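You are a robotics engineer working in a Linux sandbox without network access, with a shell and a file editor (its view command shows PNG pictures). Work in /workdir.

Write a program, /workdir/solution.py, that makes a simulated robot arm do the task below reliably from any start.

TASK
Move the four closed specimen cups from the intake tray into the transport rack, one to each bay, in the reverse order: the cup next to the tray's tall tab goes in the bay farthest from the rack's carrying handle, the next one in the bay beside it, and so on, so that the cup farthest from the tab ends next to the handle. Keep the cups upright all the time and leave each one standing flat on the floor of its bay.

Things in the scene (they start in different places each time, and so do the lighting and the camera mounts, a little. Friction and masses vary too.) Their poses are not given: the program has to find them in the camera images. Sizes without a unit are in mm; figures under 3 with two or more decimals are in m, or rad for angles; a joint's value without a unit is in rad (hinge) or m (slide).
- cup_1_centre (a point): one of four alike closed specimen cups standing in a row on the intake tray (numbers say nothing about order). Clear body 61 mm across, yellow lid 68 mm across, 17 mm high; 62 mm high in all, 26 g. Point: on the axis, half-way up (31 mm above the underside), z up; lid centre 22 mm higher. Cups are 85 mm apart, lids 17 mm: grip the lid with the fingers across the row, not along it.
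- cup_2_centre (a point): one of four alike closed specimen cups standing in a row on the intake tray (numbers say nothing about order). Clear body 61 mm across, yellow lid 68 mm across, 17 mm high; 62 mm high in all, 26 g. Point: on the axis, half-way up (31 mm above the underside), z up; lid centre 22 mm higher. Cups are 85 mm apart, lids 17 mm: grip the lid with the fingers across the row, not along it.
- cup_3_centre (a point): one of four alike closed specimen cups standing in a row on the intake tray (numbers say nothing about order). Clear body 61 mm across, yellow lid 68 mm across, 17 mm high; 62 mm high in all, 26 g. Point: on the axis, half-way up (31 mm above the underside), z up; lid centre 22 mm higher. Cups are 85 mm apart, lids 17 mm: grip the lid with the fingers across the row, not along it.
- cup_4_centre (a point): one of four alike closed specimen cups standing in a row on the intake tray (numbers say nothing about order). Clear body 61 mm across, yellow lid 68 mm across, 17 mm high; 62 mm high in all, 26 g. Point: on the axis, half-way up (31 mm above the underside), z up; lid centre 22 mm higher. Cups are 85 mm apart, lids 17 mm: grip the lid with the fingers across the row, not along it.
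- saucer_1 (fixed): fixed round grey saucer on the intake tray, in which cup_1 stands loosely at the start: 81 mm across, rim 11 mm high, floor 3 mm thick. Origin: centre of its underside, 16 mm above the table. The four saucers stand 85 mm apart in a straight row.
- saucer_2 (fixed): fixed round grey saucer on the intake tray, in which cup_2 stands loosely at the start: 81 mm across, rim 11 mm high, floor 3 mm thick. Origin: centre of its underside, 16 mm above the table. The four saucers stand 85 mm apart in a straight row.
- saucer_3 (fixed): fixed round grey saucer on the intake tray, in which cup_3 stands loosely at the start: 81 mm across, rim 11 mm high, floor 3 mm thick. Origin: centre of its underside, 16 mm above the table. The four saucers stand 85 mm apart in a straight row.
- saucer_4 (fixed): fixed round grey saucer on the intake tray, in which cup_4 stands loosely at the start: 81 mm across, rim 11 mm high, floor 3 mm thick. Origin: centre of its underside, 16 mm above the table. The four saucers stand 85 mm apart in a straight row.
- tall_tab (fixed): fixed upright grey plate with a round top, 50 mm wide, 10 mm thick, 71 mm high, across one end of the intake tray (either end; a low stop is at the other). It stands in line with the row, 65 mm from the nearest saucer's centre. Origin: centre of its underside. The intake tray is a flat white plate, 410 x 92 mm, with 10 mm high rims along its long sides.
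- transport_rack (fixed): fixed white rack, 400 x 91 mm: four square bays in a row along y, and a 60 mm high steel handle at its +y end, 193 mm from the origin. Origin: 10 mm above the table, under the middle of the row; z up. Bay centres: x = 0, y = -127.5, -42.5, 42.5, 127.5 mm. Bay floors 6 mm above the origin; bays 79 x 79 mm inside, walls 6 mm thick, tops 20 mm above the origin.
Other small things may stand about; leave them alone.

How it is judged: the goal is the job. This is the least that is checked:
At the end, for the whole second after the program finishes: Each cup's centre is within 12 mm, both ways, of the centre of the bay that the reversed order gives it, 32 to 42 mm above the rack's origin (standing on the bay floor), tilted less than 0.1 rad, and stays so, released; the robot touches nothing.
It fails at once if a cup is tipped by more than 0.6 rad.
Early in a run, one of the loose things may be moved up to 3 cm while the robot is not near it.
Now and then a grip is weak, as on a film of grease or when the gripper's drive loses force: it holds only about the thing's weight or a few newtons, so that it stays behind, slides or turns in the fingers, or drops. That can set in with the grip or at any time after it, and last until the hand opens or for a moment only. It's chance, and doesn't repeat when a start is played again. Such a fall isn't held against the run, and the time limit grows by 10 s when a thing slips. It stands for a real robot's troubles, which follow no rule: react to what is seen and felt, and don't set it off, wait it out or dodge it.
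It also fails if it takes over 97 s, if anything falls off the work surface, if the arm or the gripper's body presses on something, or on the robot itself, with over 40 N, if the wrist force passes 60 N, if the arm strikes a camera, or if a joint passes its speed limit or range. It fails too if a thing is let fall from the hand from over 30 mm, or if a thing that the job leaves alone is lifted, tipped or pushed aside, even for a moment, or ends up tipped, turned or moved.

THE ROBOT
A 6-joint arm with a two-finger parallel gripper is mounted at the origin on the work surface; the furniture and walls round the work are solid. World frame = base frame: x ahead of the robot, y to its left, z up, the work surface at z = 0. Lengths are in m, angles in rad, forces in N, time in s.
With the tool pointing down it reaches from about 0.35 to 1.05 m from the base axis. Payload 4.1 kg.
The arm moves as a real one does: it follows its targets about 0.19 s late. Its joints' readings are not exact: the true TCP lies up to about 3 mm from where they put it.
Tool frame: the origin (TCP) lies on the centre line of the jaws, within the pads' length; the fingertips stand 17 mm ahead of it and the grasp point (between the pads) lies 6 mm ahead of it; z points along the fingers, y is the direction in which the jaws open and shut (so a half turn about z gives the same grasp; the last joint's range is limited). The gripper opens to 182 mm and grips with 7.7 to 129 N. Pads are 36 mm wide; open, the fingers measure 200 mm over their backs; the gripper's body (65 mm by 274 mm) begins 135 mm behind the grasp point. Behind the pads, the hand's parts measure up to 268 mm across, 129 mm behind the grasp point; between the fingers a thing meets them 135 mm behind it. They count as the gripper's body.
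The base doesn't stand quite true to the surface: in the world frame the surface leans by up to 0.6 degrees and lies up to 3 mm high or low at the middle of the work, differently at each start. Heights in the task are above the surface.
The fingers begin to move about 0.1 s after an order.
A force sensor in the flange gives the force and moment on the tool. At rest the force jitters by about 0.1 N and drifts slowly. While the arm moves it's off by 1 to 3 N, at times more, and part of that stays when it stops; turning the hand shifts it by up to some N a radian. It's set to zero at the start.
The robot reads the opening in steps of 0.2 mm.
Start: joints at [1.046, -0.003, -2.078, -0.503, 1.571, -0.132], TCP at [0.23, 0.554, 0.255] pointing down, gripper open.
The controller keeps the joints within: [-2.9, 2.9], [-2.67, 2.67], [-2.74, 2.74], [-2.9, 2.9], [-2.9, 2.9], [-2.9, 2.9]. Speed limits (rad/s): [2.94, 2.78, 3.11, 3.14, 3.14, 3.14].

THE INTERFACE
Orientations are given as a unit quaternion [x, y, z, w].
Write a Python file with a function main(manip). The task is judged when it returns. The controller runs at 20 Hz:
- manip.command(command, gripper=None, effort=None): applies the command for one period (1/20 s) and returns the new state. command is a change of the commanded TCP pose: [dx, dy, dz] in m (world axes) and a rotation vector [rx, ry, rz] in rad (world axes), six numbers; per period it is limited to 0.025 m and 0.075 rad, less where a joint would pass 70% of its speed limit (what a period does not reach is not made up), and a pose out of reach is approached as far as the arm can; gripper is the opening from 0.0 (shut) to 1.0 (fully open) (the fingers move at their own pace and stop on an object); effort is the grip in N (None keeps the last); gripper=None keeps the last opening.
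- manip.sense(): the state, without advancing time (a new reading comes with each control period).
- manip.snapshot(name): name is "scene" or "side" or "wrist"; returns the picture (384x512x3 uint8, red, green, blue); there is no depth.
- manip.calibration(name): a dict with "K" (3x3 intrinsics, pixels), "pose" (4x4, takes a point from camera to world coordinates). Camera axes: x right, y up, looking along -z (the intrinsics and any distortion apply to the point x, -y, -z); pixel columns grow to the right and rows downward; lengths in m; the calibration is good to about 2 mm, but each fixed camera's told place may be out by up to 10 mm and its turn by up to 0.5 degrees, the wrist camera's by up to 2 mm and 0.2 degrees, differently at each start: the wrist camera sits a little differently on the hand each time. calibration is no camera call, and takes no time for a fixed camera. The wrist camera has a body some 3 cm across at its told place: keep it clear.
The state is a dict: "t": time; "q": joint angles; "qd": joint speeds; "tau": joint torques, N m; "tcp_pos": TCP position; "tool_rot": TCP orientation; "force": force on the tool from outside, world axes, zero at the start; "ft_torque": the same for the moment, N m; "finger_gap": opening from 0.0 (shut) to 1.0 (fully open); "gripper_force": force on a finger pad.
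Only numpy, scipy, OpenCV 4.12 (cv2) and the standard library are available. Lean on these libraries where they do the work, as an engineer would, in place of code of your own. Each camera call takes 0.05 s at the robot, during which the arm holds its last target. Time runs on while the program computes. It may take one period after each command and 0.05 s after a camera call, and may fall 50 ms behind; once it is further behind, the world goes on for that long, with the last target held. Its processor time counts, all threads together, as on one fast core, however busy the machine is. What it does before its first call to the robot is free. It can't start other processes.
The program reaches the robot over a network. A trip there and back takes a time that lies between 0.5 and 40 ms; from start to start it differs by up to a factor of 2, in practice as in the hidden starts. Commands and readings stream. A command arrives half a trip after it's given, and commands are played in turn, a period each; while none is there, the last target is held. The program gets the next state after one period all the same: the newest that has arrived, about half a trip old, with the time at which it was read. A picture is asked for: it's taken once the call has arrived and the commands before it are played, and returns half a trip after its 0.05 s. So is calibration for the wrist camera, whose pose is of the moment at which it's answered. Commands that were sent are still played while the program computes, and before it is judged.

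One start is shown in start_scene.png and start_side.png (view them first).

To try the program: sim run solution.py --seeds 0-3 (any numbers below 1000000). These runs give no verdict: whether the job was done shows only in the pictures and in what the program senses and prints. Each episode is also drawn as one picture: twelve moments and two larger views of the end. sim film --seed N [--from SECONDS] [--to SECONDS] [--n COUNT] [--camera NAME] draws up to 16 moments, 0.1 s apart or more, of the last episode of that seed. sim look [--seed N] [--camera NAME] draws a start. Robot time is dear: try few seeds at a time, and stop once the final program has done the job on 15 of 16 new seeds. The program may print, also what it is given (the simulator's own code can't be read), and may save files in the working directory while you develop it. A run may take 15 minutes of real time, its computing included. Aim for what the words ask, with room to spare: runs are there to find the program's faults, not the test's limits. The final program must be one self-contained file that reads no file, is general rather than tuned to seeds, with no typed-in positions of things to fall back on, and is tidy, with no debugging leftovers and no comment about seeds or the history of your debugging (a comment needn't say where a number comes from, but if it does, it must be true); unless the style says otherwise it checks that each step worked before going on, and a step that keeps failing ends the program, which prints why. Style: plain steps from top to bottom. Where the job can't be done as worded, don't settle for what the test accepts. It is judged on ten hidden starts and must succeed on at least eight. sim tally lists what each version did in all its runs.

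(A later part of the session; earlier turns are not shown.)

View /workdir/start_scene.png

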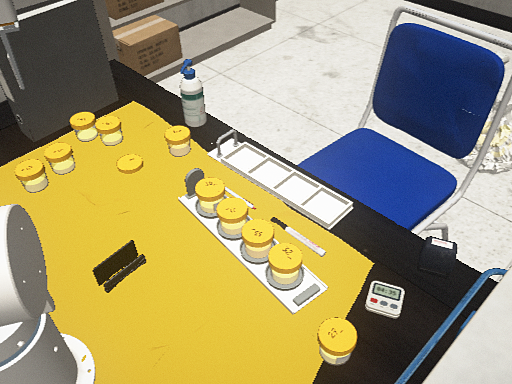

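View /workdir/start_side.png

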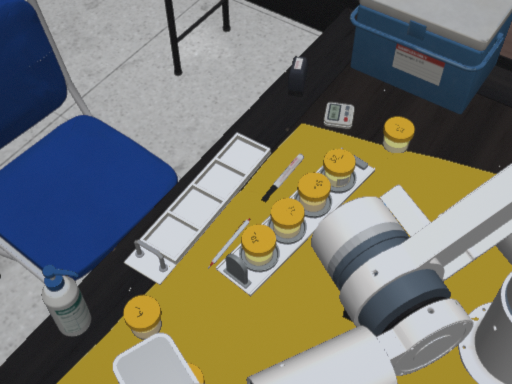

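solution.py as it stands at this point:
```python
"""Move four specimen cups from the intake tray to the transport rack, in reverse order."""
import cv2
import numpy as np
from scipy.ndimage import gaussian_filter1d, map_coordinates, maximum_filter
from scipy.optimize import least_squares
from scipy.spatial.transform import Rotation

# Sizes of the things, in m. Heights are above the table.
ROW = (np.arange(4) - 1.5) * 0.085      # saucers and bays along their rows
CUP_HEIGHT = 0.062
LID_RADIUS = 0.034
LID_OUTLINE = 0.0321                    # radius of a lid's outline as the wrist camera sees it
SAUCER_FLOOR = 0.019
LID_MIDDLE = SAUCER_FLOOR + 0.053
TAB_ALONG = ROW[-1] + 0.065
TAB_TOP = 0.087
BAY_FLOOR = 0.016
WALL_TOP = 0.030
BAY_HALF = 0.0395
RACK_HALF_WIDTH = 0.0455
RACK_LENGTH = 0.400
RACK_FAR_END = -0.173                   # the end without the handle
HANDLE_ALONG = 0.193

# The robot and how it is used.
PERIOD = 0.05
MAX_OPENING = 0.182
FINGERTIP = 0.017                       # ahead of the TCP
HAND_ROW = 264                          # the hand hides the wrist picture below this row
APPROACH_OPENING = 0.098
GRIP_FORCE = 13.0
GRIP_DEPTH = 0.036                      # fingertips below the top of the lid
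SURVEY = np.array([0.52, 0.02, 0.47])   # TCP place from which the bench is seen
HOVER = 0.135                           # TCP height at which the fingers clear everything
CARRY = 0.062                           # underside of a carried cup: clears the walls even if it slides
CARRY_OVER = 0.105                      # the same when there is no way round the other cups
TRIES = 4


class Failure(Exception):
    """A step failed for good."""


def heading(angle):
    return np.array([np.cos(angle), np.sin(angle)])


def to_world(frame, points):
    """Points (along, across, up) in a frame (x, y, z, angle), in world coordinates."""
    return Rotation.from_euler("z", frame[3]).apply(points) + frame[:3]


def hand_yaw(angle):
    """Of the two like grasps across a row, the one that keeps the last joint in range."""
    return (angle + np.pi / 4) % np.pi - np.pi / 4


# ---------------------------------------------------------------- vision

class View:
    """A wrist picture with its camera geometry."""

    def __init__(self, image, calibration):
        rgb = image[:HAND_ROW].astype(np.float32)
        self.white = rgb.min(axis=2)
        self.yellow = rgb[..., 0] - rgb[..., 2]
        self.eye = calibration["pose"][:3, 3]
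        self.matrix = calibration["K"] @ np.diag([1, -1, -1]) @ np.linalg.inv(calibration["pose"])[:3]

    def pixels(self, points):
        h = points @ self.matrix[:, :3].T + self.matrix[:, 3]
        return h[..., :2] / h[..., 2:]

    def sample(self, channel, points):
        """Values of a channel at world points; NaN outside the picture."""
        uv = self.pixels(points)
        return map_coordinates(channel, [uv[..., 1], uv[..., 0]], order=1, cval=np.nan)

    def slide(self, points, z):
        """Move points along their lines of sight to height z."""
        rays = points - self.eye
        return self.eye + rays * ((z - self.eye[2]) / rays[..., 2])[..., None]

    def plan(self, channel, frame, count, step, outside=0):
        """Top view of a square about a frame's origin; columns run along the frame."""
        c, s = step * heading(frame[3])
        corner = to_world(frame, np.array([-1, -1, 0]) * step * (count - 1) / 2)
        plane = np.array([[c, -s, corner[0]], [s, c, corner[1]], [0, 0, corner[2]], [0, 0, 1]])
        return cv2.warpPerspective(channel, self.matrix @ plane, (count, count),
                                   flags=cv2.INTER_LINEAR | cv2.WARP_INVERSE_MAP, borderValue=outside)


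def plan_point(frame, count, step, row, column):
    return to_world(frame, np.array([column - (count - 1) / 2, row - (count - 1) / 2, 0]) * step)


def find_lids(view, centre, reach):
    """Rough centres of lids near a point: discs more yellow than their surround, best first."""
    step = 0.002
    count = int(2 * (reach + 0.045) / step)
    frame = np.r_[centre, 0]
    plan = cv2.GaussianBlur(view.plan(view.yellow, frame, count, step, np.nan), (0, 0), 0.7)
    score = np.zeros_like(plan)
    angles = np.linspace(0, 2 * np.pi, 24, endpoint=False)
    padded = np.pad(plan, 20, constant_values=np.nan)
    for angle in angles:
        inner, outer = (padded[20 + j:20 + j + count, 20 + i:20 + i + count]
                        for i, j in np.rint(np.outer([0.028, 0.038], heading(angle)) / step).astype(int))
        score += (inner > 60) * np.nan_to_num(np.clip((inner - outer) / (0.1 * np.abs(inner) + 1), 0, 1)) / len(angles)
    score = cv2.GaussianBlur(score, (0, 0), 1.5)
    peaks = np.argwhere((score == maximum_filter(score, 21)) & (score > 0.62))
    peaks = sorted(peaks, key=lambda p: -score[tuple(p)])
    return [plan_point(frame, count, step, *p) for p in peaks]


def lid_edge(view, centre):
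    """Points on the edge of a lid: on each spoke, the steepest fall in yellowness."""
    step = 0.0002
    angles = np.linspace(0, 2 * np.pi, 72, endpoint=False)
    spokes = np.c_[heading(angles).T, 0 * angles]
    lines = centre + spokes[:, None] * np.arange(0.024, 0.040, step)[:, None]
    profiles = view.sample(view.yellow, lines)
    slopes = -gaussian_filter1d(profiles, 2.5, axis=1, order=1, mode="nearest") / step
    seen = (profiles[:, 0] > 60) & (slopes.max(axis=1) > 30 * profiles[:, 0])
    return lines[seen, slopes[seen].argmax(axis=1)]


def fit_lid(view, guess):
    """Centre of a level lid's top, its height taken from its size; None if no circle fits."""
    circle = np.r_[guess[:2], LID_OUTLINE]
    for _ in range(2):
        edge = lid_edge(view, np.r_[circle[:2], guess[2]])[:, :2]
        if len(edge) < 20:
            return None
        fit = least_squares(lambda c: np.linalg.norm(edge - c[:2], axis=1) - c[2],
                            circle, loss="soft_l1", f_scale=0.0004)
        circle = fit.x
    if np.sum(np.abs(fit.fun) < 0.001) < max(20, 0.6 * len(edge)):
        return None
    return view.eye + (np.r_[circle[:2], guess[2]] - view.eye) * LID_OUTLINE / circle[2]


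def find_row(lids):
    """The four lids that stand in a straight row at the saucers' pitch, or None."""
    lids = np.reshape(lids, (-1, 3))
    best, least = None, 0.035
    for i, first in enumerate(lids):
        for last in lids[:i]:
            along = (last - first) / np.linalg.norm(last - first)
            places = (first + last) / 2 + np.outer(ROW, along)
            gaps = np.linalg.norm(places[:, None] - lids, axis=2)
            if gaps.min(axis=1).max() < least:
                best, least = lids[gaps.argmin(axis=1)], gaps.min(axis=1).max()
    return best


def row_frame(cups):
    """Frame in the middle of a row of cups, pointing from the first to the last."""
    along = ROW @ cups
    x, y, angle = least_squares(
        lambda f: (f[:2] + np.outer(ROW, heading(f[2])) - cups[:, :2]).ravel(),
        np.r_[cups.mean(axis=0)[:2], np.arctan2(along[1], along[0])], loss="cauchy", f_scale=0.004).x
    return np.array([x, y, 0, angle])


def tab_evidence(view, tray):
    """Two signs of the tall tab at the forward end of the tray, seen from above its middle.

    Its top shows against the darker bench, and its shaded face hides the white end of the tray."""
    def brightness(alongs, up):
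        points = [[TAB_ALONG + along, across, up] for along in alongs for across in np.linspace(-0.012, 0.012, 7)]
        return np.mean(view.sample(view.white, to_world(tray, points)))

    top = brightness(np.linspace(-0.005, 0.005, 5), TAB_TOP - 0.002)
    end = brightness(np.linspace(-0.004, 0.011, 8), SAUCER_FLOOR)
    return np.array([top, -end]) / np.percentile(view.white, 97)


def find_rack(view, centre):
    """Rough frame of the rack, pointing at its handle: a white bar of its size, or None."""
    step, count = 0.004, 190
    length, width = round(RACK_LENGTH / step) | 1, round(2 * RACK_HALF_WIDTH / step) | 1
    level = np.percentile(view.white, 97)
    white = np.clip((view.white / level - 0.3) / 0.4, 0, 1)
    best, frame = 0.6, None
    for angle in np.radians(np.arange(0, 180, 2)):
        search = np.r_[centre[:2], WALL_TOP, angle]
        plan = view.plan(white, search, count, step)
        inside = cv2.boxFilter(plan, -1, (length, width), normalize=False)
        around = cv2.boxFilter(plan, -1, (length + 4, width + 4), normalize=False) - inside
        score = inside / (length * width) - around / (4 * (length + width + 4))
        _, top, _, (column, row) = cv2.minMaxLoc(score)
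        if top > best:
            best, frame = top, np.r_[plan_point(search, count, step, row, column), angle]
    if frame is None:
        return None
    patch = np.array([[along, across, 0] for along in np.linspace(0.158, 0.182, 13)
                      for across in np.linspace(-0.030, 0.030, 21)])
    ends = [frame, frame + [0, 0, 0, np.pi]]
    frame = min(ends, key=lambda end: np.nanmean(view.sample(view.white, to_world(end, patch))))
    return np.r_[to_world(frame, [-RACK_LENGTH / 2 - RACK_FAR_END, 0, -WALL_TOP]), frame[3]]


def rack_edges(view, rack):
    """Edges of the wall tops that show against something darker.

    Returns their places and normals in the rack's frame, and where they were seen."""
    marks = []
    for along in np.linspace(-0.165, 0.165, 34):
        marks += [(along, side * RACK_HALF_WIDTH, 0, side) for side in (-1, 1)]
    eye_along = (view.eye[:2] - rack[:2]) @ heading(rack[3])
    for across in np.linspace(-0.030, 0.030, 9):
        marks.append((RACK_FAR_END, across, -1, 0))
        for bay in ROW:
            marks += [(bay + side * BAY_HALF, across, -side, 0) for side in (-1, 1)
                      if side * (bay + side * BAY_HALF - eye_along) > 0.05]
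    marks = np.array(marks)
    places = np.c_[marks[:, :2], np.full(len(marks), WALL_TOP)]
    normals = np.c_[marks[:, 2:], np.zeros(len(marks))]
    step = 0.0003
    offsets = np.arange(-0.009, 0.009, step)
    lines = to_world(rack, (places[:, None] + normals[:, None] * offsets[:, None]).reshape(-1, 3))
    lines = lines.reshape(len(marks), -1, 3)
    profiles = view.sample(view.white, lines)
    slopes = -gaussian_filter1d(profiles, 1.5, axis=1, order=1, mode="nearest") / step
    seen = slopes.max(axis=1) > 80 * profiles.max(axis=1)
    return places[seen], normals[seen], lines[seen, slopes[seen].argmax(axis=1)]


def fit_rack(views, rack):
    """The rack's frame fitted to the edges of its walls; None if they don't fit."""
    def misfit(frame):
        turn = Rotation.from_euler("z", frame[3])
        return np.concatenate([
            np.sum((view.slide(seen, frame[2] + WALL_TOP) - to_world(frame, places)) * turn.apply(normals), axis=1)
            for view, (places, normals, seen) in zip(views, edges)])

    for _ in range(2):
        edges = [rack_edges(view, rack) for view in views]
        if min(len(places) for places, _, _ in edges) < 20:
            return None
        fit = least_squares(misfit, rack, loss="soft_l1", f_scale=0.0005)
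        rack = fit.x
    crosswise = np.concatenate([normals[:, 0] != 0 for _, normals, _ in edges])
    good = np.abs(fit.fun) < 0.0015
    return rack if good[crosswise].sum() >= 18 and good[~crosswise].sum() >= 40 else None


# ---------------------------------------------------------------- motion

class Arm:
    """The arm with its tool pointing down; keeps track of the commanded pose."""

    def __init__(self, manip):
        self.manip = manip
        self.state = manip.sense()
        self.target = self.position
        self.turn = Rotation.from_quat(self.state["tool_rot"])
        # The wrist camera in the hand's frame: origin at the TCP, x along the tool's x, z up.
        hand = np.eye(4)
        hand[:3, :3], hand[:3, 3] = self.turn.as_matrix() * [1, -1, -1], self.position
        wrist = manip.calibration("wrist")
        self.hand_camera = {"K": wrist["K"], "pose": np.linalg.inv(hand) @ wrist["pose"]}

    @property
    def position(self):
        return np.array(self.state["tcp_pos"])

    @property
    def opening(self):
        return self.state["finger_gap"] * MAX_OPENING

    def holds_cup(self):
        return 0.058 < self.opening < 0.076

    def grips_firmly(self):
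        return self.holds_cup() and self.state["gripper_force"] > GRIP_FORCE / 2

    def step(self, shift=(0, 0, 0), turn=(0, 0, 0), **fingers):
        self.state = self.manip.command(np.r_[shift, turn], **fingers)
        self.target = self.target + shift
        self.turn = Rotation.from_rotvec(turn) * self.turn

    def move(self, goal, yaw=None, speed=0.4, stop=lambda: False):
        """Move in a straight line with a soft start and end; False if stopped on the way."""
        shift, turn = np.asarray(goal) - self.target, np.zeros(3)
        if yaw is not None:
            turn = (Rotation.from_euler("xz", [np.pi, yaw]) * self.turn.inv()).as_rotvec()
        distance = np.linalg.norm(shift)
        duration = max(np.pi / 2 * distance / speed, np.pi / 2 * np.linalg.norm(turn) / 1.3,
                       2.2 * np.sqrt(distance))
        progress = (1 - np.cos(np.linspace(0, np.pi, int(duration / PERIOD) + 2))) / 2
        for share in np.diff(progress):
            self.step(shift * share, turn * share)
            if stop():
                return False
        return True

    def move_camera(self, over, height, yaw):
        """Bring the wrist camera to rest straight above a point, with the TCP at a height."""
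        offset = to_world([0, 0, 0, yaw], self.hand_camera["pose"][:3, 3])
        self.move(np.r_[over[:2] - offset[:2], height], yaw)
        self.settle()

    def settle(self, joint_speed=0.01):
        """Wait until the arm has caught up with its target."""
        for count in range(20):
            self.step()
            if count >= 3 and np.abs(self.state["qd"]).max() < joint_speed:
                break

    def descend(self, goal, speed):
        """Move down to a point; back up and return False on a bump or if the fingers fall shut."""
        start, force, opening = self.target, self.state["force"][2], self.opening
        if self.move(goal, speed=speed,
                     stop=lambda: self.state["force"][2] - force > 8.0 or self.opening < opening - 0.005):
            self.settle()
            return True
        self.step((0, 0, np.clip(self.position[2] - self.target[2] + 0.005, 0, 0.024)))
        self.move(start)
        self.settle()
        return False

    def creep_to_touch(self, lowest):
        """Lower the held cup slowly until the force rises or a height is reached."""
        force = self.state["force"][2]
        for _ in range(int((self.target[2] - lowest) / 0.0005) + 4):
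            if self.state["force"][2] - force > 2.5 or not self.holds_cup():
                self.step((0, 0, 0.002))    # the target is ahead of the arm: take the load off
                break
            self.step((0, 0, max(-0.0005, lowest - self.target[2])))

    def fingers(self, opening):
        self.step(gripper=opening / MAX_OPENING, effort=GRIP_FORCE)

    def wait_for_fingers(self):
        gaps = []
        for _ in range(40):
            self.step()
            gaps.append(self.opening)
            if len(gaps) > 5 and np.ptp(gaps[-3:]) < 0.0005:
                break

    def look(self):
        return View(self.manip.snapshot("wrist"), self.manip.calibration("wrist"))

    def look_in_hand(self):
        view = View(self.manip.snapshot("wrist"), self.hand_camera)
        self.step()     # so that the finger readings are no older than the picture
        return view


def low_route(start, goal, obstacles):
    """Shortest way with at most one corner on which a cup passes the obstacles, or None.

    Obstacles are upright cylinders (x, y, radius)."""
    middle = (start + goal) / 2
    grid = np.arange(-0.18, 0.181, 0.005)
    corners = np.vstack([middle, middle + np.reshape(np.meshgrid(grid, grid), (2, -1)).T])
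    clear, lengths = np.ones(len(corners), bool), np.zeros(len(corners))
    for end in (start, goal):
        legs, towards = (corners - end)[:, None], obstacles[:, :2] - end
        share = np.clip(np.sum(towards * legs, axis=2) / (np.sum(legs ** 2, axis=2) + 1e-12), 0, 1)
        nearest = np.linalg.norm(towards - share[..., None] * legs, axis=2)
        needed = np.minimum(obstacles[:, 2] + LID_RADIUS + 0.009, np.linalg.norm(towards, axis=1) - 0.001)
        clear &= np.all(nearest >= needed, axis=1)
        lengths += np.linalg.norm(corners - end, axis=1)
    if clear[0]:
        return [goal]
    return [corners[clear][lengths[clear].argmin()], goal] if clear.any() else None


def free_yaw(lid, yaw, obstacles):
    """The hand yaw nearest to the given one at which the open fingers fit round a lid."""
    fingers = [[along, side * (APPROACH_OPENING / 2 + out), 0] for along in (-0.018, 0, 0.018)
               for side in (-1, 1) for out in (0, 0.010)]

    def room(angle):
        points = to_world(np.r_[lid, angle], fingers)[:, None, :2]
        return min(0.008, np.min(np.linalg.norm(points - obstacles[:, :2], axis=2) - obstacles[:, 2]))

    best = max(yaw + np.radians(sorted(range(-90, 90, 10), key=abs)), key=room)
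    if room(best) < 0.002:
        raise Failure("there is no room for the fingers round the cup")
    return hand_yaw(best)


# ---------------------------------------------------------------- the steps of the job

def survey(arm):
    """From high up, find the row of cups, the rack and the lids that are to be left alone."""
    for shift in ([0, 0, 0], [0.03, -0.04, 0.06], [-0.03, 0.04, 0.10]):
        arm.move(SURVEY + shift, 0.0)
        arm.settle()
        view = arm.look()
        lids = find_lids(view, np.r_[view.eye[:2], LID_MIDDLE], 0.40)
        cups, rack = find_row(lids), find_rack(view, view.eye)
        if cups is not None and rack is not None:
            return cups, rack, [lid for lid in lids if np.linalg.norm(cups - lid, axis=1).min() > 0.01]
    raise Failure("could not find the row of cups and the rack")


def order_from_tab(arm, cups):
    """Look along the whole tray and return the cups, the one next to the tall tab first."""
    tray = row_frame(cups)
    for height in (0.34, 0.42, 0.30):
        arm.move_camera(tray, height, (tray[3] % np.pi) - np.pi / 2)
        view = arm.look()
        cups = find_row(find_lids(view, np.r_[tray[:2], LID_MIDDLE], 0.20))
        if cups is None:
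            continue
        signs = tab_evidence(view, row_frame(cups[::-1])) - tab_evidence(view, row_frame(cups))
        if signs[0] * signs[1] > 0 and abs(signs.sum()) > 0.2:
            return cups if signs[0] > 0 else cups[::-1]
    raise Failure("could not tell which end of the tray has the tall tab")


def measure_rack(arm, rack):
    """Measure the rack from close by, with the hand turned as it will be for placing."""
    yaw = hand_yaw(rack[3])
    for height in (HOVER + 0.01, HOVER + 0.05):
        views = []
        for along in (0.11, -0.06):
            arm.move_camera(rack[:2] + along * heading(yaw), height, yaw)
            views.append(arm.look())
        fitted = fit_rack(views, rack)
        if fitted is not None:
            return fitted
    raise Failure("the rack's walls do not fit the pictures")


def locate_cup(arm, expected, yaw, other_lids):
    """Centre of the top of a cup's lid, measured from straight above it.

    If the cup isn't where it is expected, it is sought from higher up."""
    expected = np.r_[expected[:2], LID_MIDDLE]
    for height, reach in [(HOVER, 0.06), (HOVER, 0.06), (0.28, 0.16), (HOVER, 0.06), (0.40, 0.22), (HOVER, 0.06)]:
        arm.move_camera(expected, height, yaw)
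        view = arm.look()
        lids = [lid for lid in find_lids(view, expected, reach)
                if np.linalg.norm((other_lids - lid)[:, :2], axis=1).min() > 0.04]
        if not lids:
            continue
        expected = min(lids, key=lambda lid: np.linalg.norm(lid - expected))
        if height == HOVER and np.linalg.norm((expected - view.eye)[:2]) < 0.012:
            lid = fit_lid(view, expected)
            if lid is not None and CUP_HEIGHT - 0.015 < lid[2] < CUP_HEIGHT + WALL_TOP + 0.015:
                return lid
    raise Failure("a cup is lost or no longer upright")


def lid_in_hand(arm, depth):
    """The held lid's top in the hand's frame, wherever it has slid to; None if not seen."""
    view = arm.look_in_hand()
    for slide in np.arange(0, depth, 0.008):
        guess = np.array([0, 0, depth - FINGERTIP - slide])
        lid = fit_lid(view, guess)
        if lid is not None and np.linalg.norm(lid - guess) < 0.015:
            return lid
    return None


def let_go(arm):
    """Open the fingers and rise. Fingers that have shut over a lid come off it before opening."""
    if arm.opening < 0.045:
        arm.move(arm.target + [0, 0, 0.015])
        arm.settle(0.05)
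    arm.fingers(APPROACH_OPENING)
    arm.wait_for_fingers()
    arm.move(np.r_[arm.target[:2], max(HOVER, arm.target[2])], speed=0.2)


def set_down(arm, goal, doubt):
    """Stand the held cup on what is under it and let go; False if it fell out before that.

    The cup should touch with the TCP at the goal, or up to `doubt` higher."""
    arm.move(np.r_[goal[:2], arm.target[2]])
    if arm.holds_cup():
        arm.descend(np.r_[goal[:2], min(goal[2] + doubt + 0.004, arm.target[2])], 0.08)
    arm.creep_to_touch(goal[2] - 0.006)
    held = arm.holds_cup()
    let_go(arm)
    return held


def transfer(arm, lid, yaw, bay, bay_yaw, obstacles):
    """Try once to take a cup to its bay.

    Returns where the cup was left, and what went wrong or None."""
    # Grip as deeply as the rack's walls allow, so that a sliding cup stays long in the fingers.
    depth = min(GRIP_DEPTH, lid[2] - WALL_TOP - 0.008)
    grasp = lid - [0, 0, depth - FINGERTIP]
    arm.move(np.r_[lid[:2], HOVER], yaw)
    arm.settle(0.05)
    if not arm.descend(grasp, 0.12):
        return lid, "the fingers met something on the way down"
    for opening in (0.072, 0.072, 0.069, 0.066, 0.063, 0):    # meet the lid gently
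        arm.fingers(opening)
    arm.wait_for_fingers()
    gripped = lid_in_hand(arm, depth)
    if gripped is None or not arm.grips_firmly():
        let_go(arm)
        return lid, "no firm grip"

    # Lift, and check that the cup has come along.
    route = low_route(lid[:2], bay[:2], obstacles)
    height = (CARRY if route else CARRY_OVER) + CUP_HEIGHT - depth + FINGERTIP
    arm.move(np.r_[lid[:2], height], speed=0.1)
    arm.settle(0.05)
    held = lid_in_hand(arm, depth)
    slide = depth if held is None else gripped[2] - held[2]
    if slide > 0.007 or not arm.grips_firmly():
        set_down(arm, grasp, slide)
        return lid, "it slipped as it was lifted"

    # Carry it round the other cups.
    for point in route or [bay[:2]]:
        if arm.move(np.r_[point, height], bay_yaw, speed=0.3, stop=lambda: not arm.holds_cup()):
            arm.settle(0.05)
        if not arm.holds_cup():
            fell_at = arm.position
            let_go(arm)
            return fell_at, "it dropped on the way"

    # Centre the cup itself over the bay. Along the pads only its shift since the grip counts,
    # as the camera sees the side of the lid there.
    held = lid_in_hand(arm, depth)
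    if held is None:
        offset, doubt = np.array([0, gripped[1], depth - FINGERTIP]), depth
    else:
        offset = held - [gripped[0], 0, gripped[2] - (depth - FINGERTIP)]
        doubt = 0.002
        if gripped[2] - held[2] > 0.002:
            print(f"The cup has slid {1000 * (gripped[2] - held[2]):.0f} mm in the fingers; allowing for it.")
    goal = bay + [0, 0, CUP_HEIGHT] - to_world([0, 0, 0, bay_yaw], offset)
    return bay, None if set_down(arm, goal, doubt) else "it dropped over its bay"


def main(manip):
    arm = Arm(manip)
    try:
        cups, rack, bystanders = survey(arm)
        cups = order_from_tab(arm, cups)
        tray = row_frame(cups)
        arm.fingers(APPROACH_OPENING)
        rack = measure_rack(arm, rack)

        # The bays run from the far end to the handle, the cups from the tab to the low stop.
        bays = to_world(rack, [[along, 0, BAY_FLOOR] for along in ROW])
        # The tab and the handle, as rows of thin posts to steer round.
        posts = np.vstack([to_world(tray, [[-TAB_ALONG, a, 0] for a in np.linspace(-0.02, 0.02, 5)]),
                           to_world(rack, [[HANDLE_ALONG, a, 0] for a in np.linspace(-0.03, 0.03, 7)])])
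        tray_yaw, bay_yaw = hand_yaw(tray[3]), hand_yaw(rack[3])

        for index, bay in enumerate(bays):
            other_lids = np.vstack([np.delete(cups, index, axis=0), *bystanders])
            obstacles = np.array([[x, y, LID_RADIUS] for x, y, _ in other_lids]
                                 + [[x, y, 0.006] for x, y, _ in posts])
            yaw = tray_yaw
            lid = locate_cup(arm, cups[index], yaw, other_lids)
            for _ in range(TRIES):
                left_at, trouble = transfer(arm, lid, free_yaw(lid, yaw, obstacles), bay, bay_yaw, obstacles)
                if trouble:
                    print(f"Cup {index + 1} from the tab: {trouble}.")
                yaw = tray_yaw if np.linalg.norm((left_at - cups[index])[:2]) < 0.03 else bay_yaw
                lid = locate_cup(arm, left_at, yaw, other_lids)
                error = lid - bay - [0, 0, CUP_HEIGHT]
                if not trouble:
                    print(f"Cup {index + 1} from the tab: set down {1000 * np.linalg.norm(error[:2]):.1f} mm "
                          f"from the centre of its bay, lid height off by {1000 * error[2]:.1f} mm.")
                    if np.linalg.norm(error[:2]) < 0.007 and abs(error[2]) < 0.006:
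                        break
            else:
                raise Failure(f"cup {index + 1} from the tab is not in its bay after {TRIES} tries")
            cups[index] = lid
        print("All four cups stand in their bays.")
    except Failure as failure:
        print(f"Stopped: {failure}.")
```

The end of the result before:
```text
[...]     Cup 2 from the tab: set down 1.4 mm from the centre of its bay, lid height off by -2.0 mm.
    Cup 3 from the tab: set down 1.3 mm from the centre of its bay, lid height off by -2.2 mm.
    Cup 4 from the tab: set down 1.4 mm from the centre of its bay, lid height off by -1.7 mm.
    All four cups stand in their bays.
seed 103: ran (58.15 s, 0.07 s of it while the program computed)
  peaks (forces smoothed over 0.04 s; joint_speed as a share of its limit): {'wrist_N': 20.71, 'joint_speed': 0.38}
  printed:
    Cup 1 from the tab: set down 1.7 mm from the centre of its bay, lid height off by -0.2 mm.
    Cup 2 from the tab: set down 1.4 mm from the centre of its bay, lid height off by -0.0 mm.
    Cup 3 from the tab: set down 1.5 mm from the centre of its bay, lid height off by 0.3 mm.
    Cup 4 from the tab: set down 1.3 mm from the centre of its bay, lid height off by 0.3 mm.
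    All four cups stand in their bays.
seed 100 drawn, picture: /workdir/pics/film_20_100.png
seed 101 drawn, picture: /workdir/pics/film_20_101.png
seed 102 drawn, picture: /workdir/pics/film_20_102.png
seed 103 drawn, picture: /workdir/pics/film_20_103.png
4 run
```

```bash
cd /workdir; for r in 104-107 108-111 112-115; do sim run solution.py --seeds $r | sed 's/ from the tab//; s/from the centre of its bay, lid height off by/dz/'; done
```

```text
seed 104: ran (58.71 s, 0.06 s of it while the program computed)
  peaks (forces smoothed over 0.04 s; joint_speed as a share of its limit): {'wrist_N': 16.05, 'joint_speed': 0.38}
  printed:
    Cup 1: set down 1.9 mm dz -1.0 mm.
    Cup 2: set down 1.6 mm dz -0.3 mm.
    Cup 3: set down 1.6 mm dz -0.0 mm.
    Cup 4: set down 1.6 mm dz 0.2 mm.
    All four cups stand in their bays.
seed 105: ran (56.35 s, 0.07 s of it while the program computed)
  peaks (forces smoothed over 0.04 s; joint_speed as a share of its limit): {'wrist_N': 16.08, 'joint_speed': 0.4}
  printed:
    Cup 1: set down 1.7 mm dz -1.1 mm.
    Cup 2: set down 1.4 mm dz -1.1 mm.
    Cup 3: set down 1.2 mm dz -1.3 mm.
    Cup 4: set down 1.4 mm dz -1.1 mm.
    All four cups stand in their bays.
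seed 106: ran (55.31 s, 0.07 s of it while the program computed)
  peaks (forces smoothed over 0.04 s; joint_speed as a share of its limit): {'wrist_N': 26.88, 'joint_speed': 0.39}
  printed:
    Cup 1: set down 1.5 mm dz -1.5 mm.
    Cup 2: set down 1.6 mm dz -0.7 mm.
    Cup 3: set down 1.5 mm dz -0.1 mm.
    Cup 4: set down 1.1 mm dz 0.1 mm.
    All four cups stand in their bays.
seed 107: ran (60.35 s, 0.07 s of it while the program computed)
  peaks (forces smoothed over 0.04 s; joint_speed as a share of its limit): {'wrist_N': 17.33, 'joint_speed': 0.38}
  printed:
    Cup 1: set down 1.4 mm dz -1.4 mm.
    The cup has slid 3 mm in the fingers; allowing for it.
    Cup 2: set down 0.6 mm dz -1.7 mm.
    Cup 3: set down 1.6 mm dz -1.7 mm.
    Cup 4: set down 3.2 mm dz -2.3 mm.
    All four cups stand in their bays.
seed 104 drawn, picture: /workdir/pics/film_24_104.png
seed 105 drawn, picture: /workdir/pics/film_24_105.png
seed 106 drawn, picture: /workdir/pics/film_24_106.png
seed 107 drawn, picture: /workdir/pics/film_24_107.png
4 run
seed 108: ran (60.2 s, 0.08 s of it while the program computed)
  peaks (forces smoothed over 0.04 s; joint_speed as a share of its limit): {'wrist_N': 17.17, 'joint_speed': 0.4}
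  printed:
    Cup 1: set down 1.9 mm dz -0.9 mm.
    Cup 2: set down 1.7 mm dz -0.5 mm.
    Cup 3: set down 1.7 mm dz -0.1 mm.
    Cup 4: set down 1.8 mm dz 0.2 mm.
    All four cups stand in their bays.
seed 109: ran (64.02 s, 0.08 s of it while the program computed)
  peaks (forces smoothed over 0.04 s; joint_speed as a share of its limit): {'wrist_N': 21.09, 'joint_speed': 0.36}
  printed:
    Cup 1: no firm grip.
    Cup 1: set down 1.7 mm dz -0.4 mm.
    Cup 2: set down 0.8 mm dz -1.0 mm.
    The cup has slid 2 mm in the fingers; allowing for it.
    Cup 3: set down 1.9 mm dz -1.8 mm.
    Cup 4: set down 2.2 mm dz -3.1 mm.
    All four cups stand in their bays.
seed 110: ran (59.7 s, 0.07 s of it while the program computed)
  peaks (forces smoothed over 0.04 s; joint_speed as a share of its limit): {'wrist_N': 23.14, 'joint_speed': 0.41}
  printed:
    Cup 1: set down 1.8 mm dz -2.9 mm.
    Cup 2: set down 1.7 mm dz -2.4 mm.
    Cup 3: set down 0.5 mm dz -2.0 mm.
    Cup 4: set down 1.8 mm dz -1.9 mm.
    All four cups stand in their bays.
seed 111: ran (64.63 s, 0.07 s of it while the program computed)
  peaks (forces smoothed over 0.04 s; joint_speed as a share of its limit): {'wrist_N': 18.51, 'joint_speed': 0.36}
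  printed:
    Cup 1: set down 1.7 mm dz -0.5 mm.
    Cup 2: it slipped as it was lifted.
    Cup 2: set down 2.5 mm dz -0.7 mm.
    Cup 3: set down 1.8 mm dz -1.0 mm.
    Cup 4: set down 1.4 mm dz -1.4 mm.
    All four cups stand in their bays.
seed 108 drawn, picture: /workdir/pics/film_28_108.png
seed 109 drawn, picture: /workdir/pics/film_28_109.png
seed 110 drawn, picture: /workdir/pics/film_28_110.png
seed 111 drawn, picture: /workdir/pics/film_28_111.png
4 run
seed 112: ran (60.29 s, 0.07 s of it while the program computed)
  peaks (forces smoothed over 0.04 s; joint_speed as a share of its limit): {'wrist_N': 16.71, 'joint_speed': 0.4}
  printed:
    Cup 1: set down 1.2 mm dz -1.0 mm.
    Cup 2: set down 1.6 mm dz -1.3 mm.
    Cup 3: set down 2.5 mm dz -1.3 mm.
    Cup 4: set down 2.0 mm dz -2.1 mm.
    All four cups stand in their bays.
seed 113: ran (67.56 s, 0.07 s of it while the program computed)
  peaks (forces smoothed over 0.04 s; joint_speed as a share of its limit): {'wrist_N': 16.3, 'joint_speed': 0.33}
  printed:
    Cup 1: set down 1.8 mm dz -4.3 mm.
    Cup 2: set down 1.8 mm dz -4.1 mm.
    Cup 3: no firm grip.
    Cup 3: set down 2.3 mm dz -3.7 mm.
    Cup 4: set down 1.7 mm dz -3.8 mm.
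    All four cups stand in their bays.
seed 114: ran (56.05 s, 0.07 s of it while the program computed)
  peaks (forces smoothed over 0.04 s; joint_speed as a share of its limit): {'wrist_N': 24.51, 'joint_speed': 0.41}
  printed:
    Cup 1: set down 1.5 mm dz -0.7 mm.
    Cup 2: set down 1.3 mm dz -1.0 mm.
    Cup 3: set down 1.3 mm dz -1.5 mm.
    Cup 4: set down 1.5 mm dz -1.9 mm.
    All four cups stand in their bays.
seed 115: ran (55.84 s, 0.07 s of it while the program computed)
  peaks (forces smoothed over 0.04 s; joint_speed as a share of its limit): {'wrist_N': 21.96, 'joint_speed': 0.37}
  printed:
    Cup 1: set down 1.6 mm dz -1.6 mm.
    Cup 2: set down 1.4 mm dz -1.8 mm.
    Cup 3: set down 1.7 mm dz -2.0 mm.
    Cup 4: set down 1.2 mm dz -2.6 mm.
    All four cups stand in their bays.
seed 112 drawn, picture: /workdir/pics/film_32_112.png
seed 113 drawn, picture: /workdir/pics/film_32_113.png
seed 114 drawn, picture: /workdir/pics/film_32_114.png
seed 115 drawn, picture: /workdir/pics/film_32_115.png
4 run
```

```bash
cd /workdir; python3 - <<'E'
import cv2,glob,numpy as np
for part in (0,1):
    R=[]
    for sd in range(100+8*part,108+8*part):
        I=cv2.imread(glob.glob(f'pics/film_*_{sd}.png')[0])
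        fr=lambda k: cv2.resize(I[k//4*225+50:k//4*225+225,k%4*300+40:k%4*300+270],(329,250),interpolation=cv2.INTER_CUBIC)
        r=np.hstack([fr(0),fr(5),fr(7),fr(11),cv2.resize(I[675:,:],(667,250),interpolation=cv2.INTER_AREA)])
        R.append(cv2.putText(r,str(sd),(5,240),0,.8,(0,0,255),2))
    cv2.imwrite(f'm{part}.png',np.vstack(R))
E
sim tally
```

View /workdir/m0.png

View /workdir/m1.png

```text
version 1, probe.py: 1 runs, on seeds 1; peak wrist force 0 N, highest fall 0 mm, largest shift of a thing to be left alone 0 mm
version 2, probe.py: 3 runs, on seeds 1-3; peak wrist force 2 N, highest fall 0 mm, largest shift of a thing to be left alone 0 mm
version 3, dev.py: 3 runs, on seeds 0-2; peak wrist force 27 N, highest fall 0 mm, largest shift of a thing to be left alone 0 mm
version 4, dev.py: 4 runs, on seeds 3-6; peak wrist force 25 N, highest fall 0 mm, largest shift of a thing to be left alone 0 mm
version 5, dev.py: 1 runs, on seeds 7; peak wrist force 57 N, highest fall 5 mm, largest shift of a thing to be left alone 0 mm
version 6, dev.py: 1 runs, on seeds 8; peak wrist force 10 N, highest fall 18 mm, largest shift of a thing to be left alone 66 mm
version 7, dev.py: 1 runs, on seeds 9; peak wrist force 20 N, highest fall 14 mm, largest shift of a thing to be left alone 0 mm
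version 8, dev.py: 1 runs, on seeds 7; peak wrist force 22 N, highest fall 28 mm, largest shift of a thing to be left alone 0 mm
version 9, dev.py: 1 runs, on seeds 4; peak wrist force 24 N, highest fall 29 mm, largest shift of a thing to be left alone 0 mm
version 10, solution.py as it stands: 16 runs, on seeds 100-115; peak wrist force 27 N, highest fall 0 mm, largest shift of a thing to be left alone 0 mm
```

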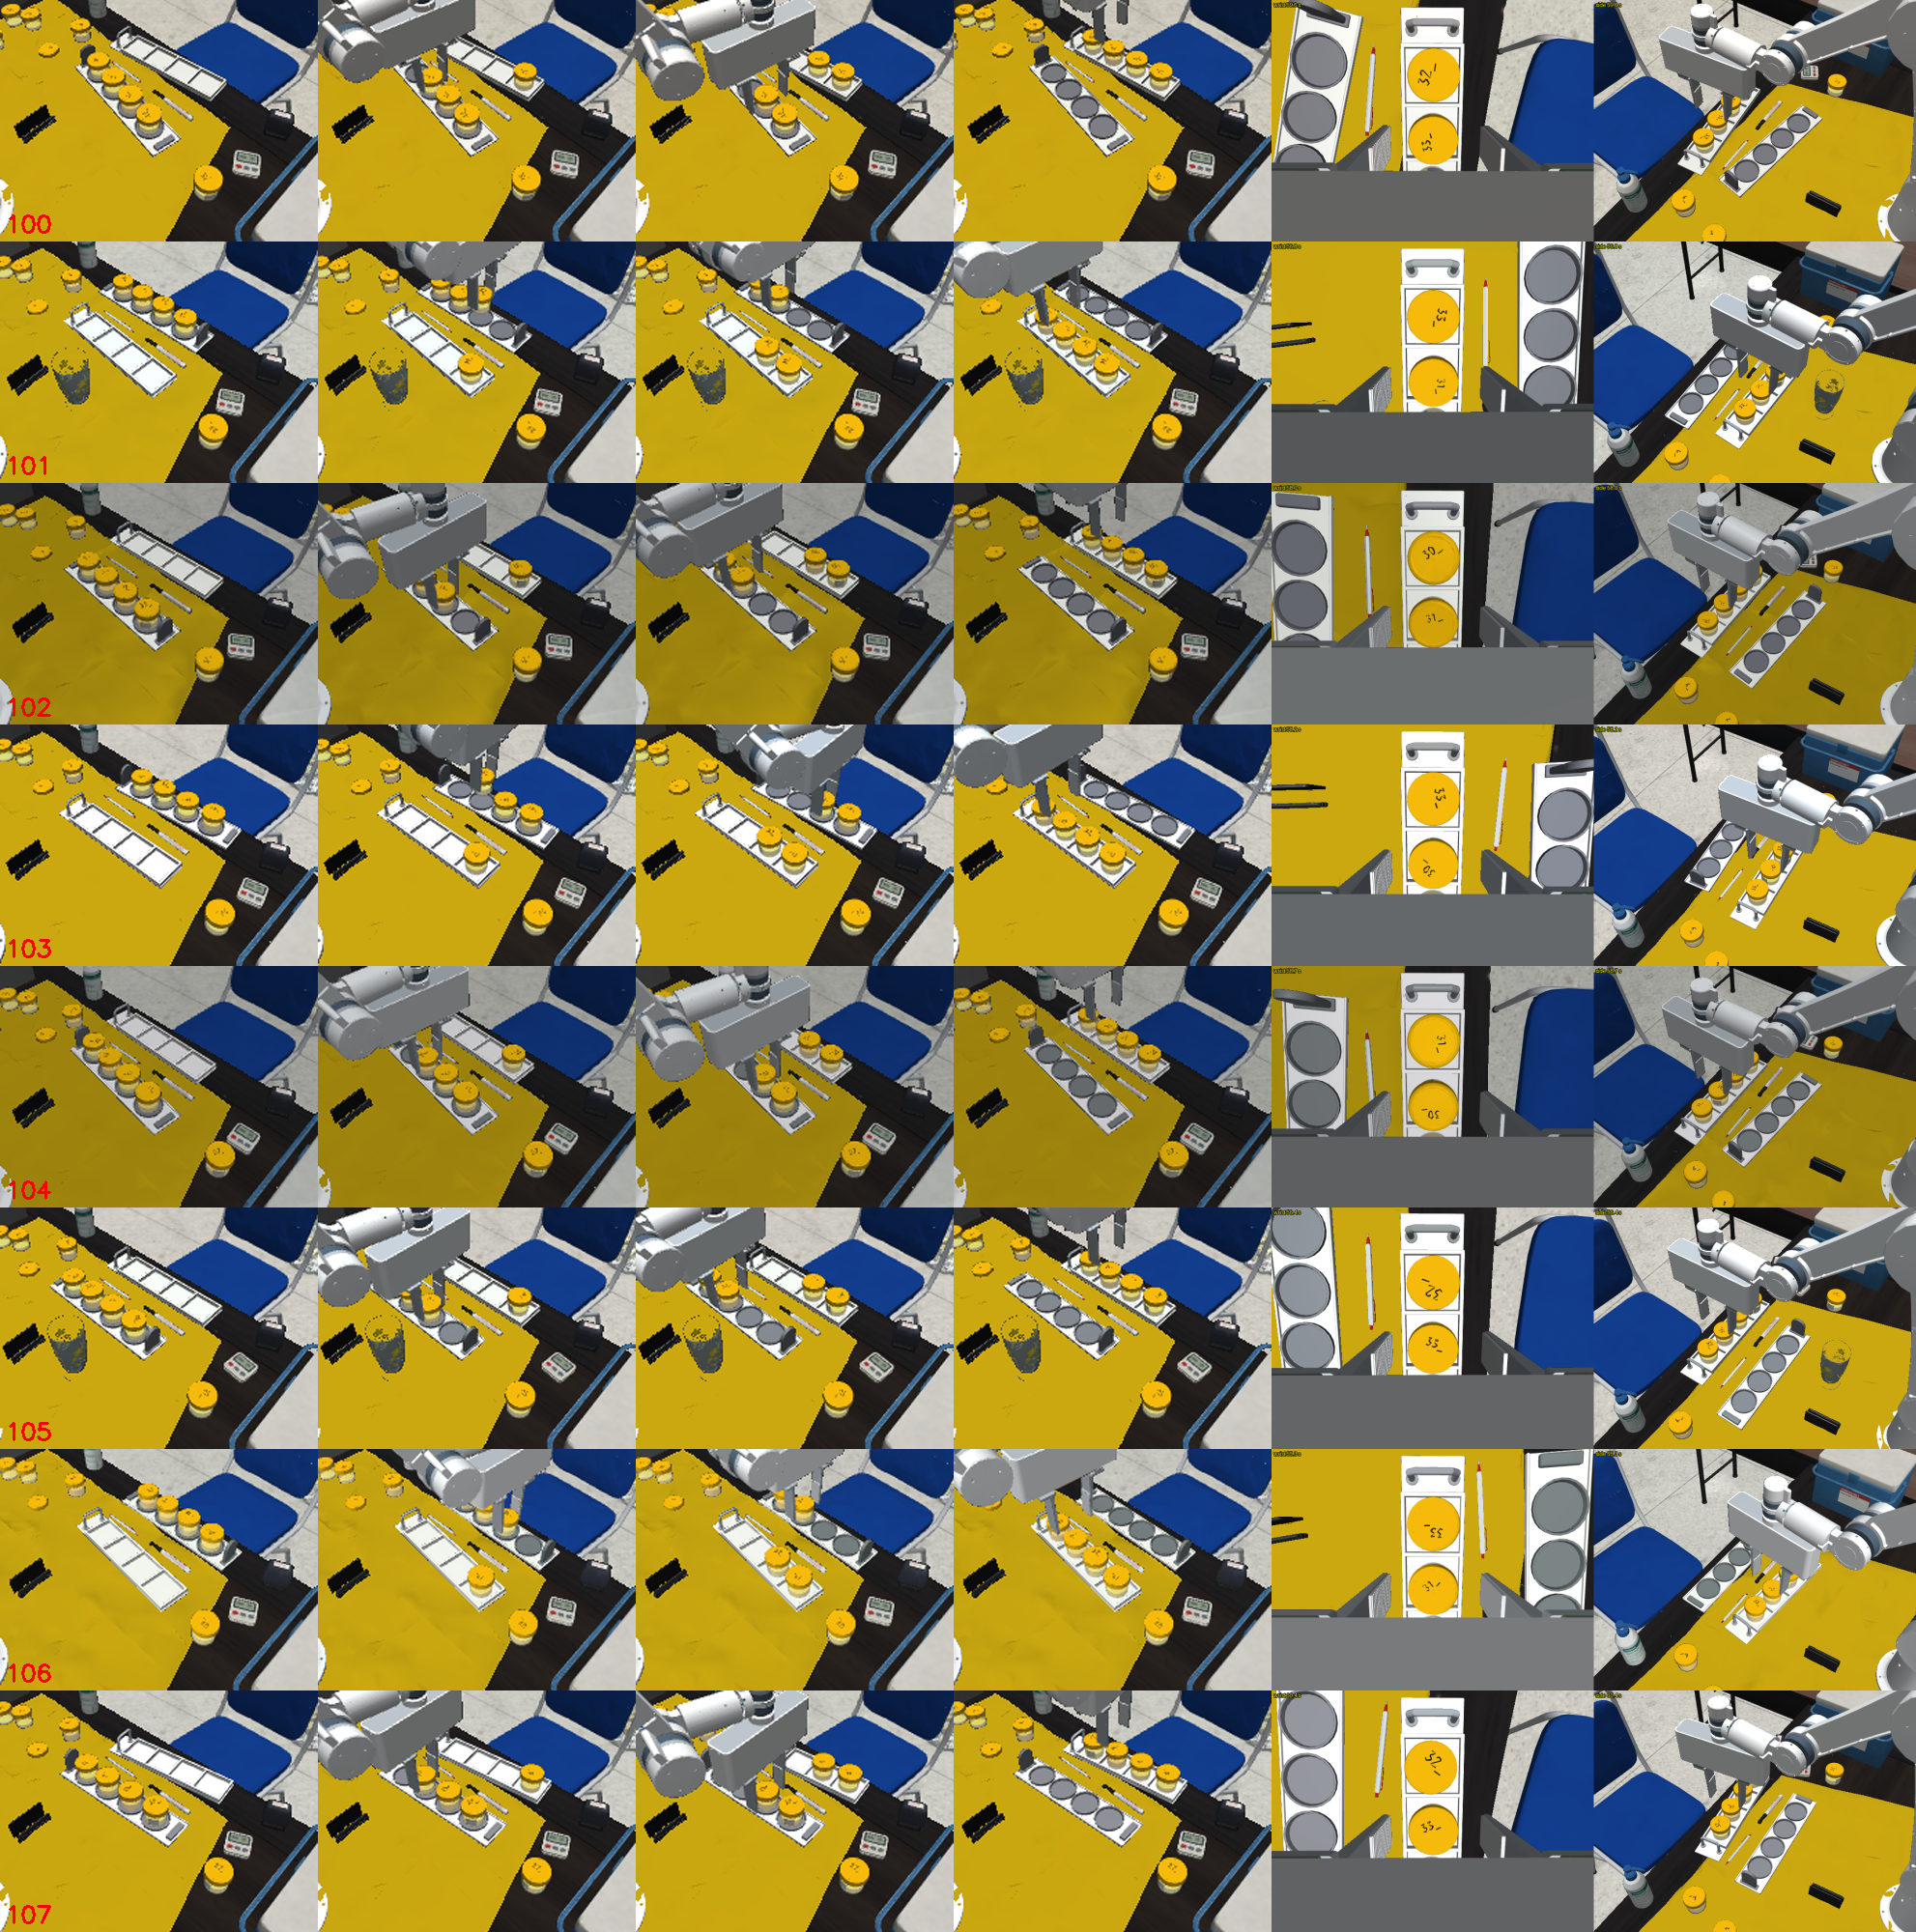

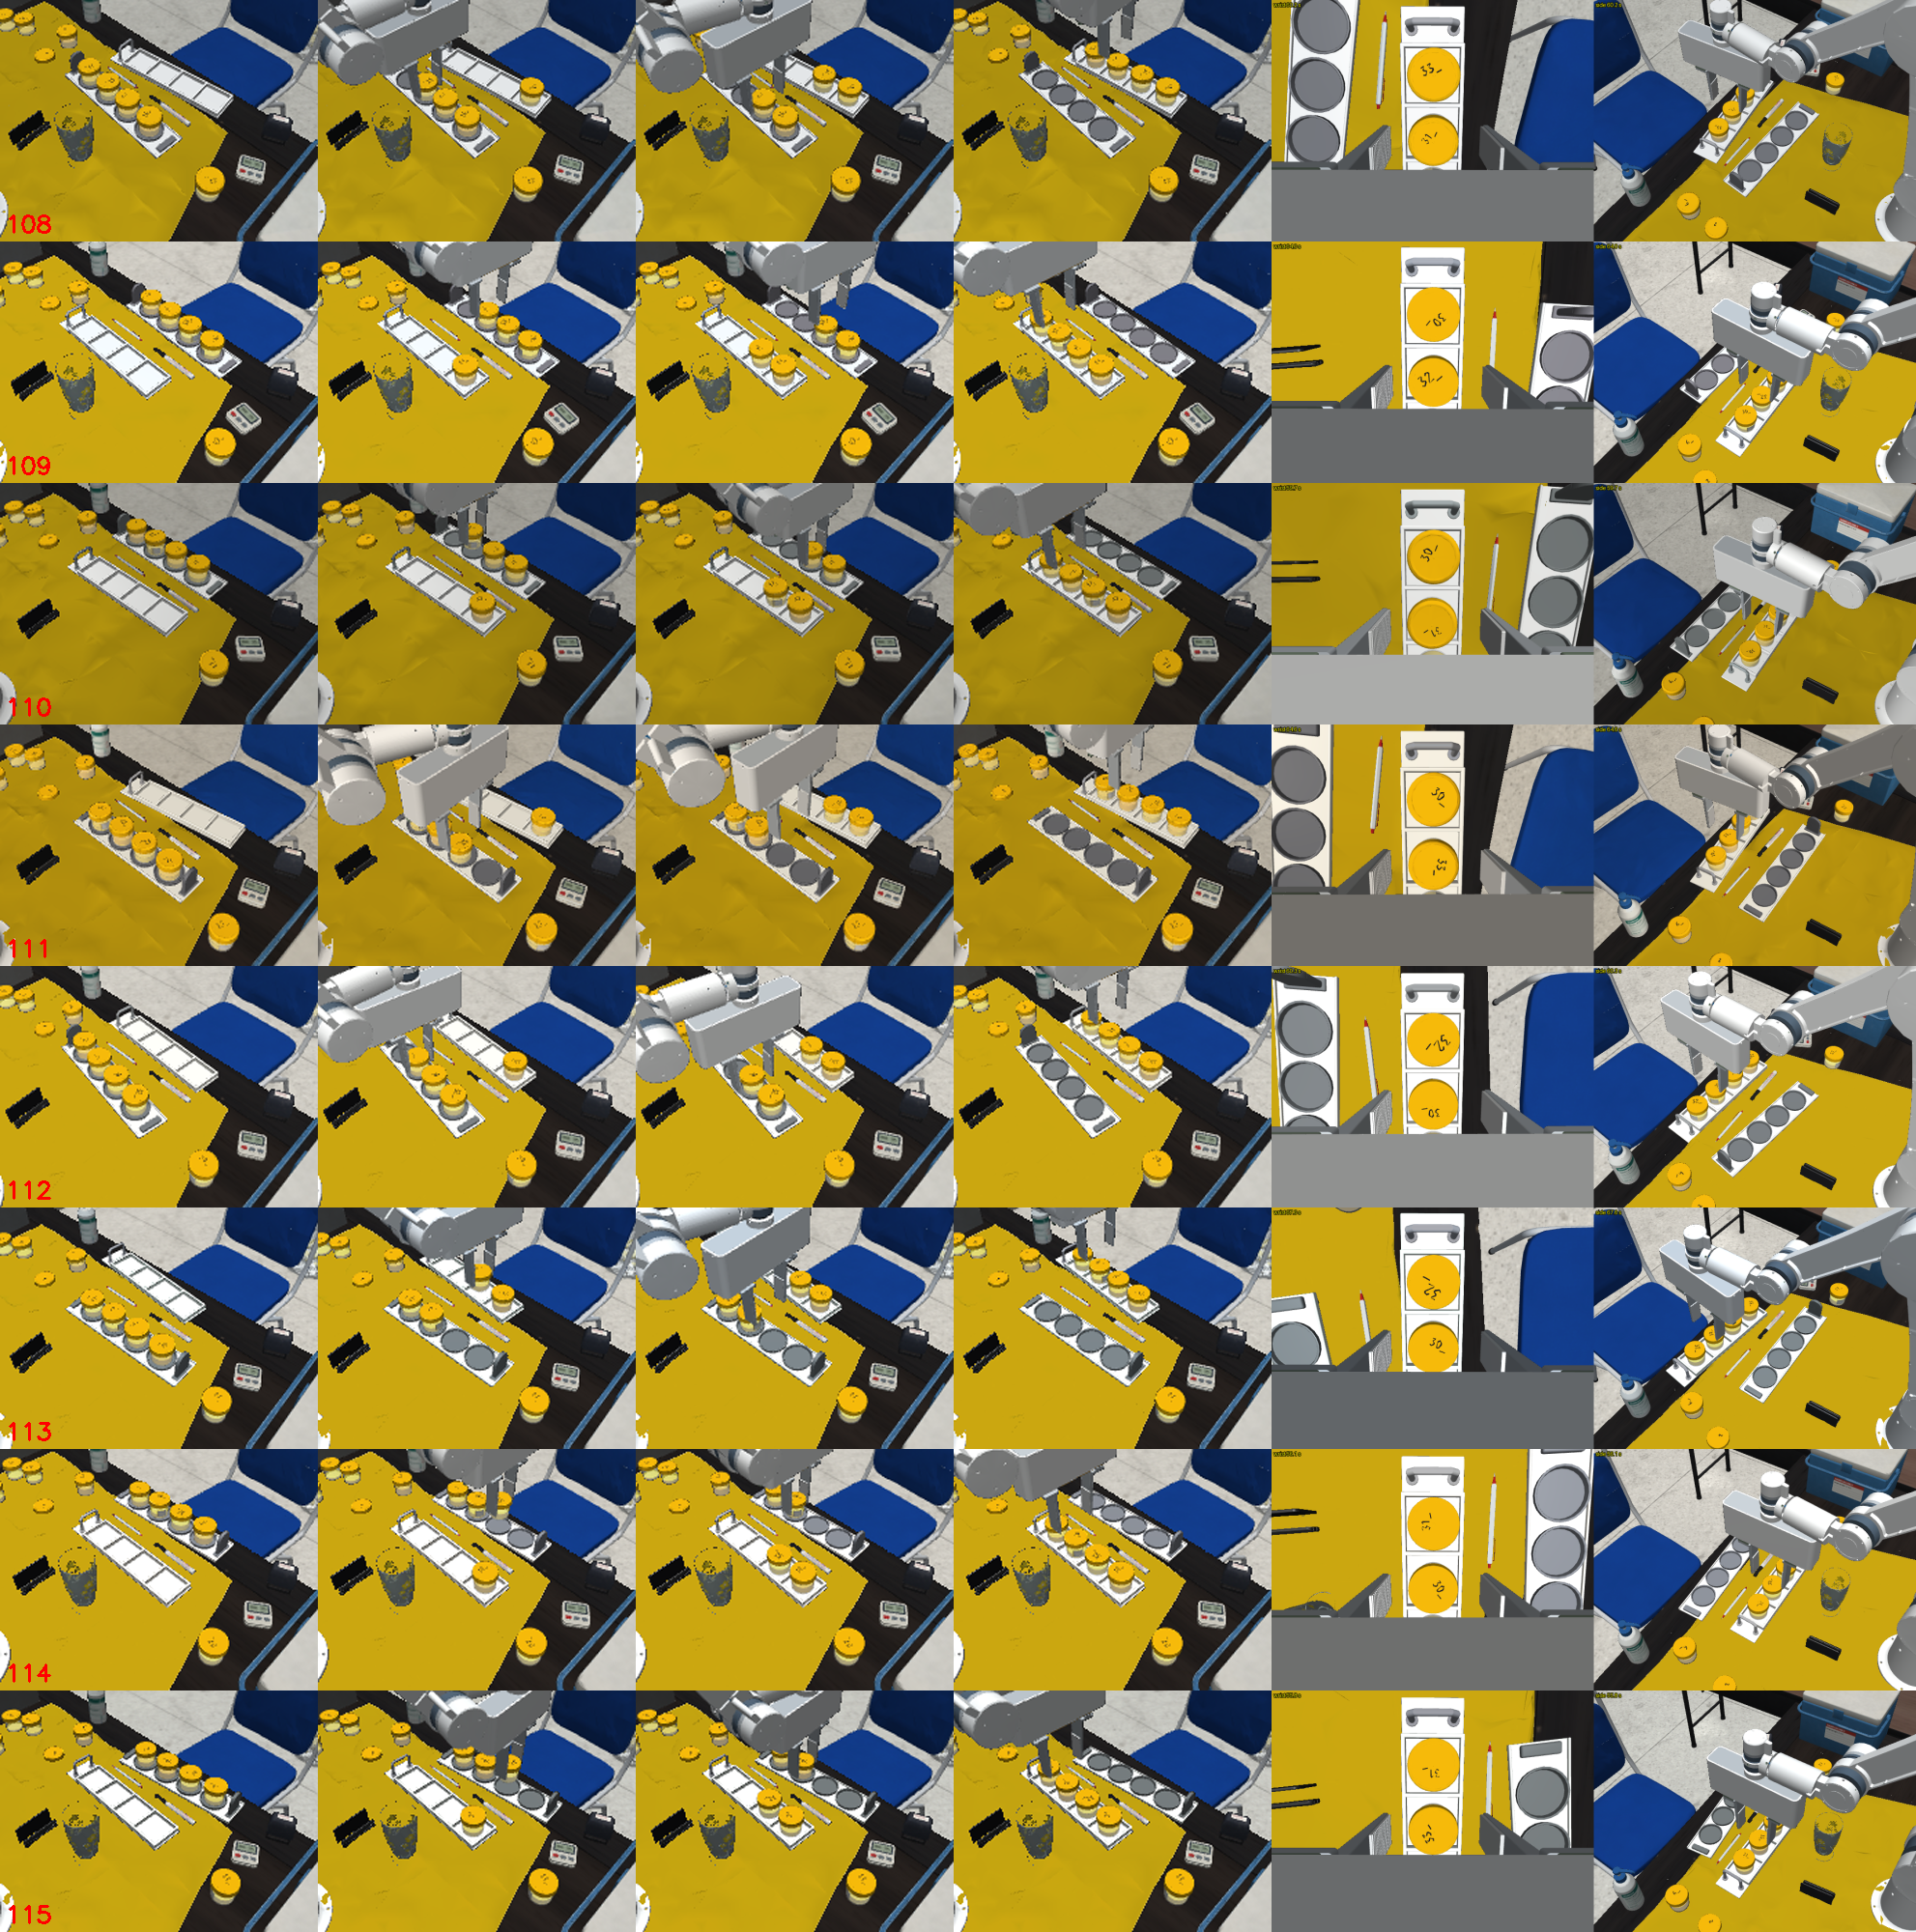

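```bash
cd /workdir; rm -rf d dev.py probe.py rec.py inj.py vis.py t.py ev.py pv.py m.png m0.png m1.png m2.png __pycache__; ls; sim tally | tail -1
```

```text
pics
solution.py
start_scene.png
start_side.png
version 10, solution.py as it stands: 16 runs, on seeds 100-115; peak wrist force 27 N, highest fall 0 mm, largest shift of a thing to be left alone 0 mm
```

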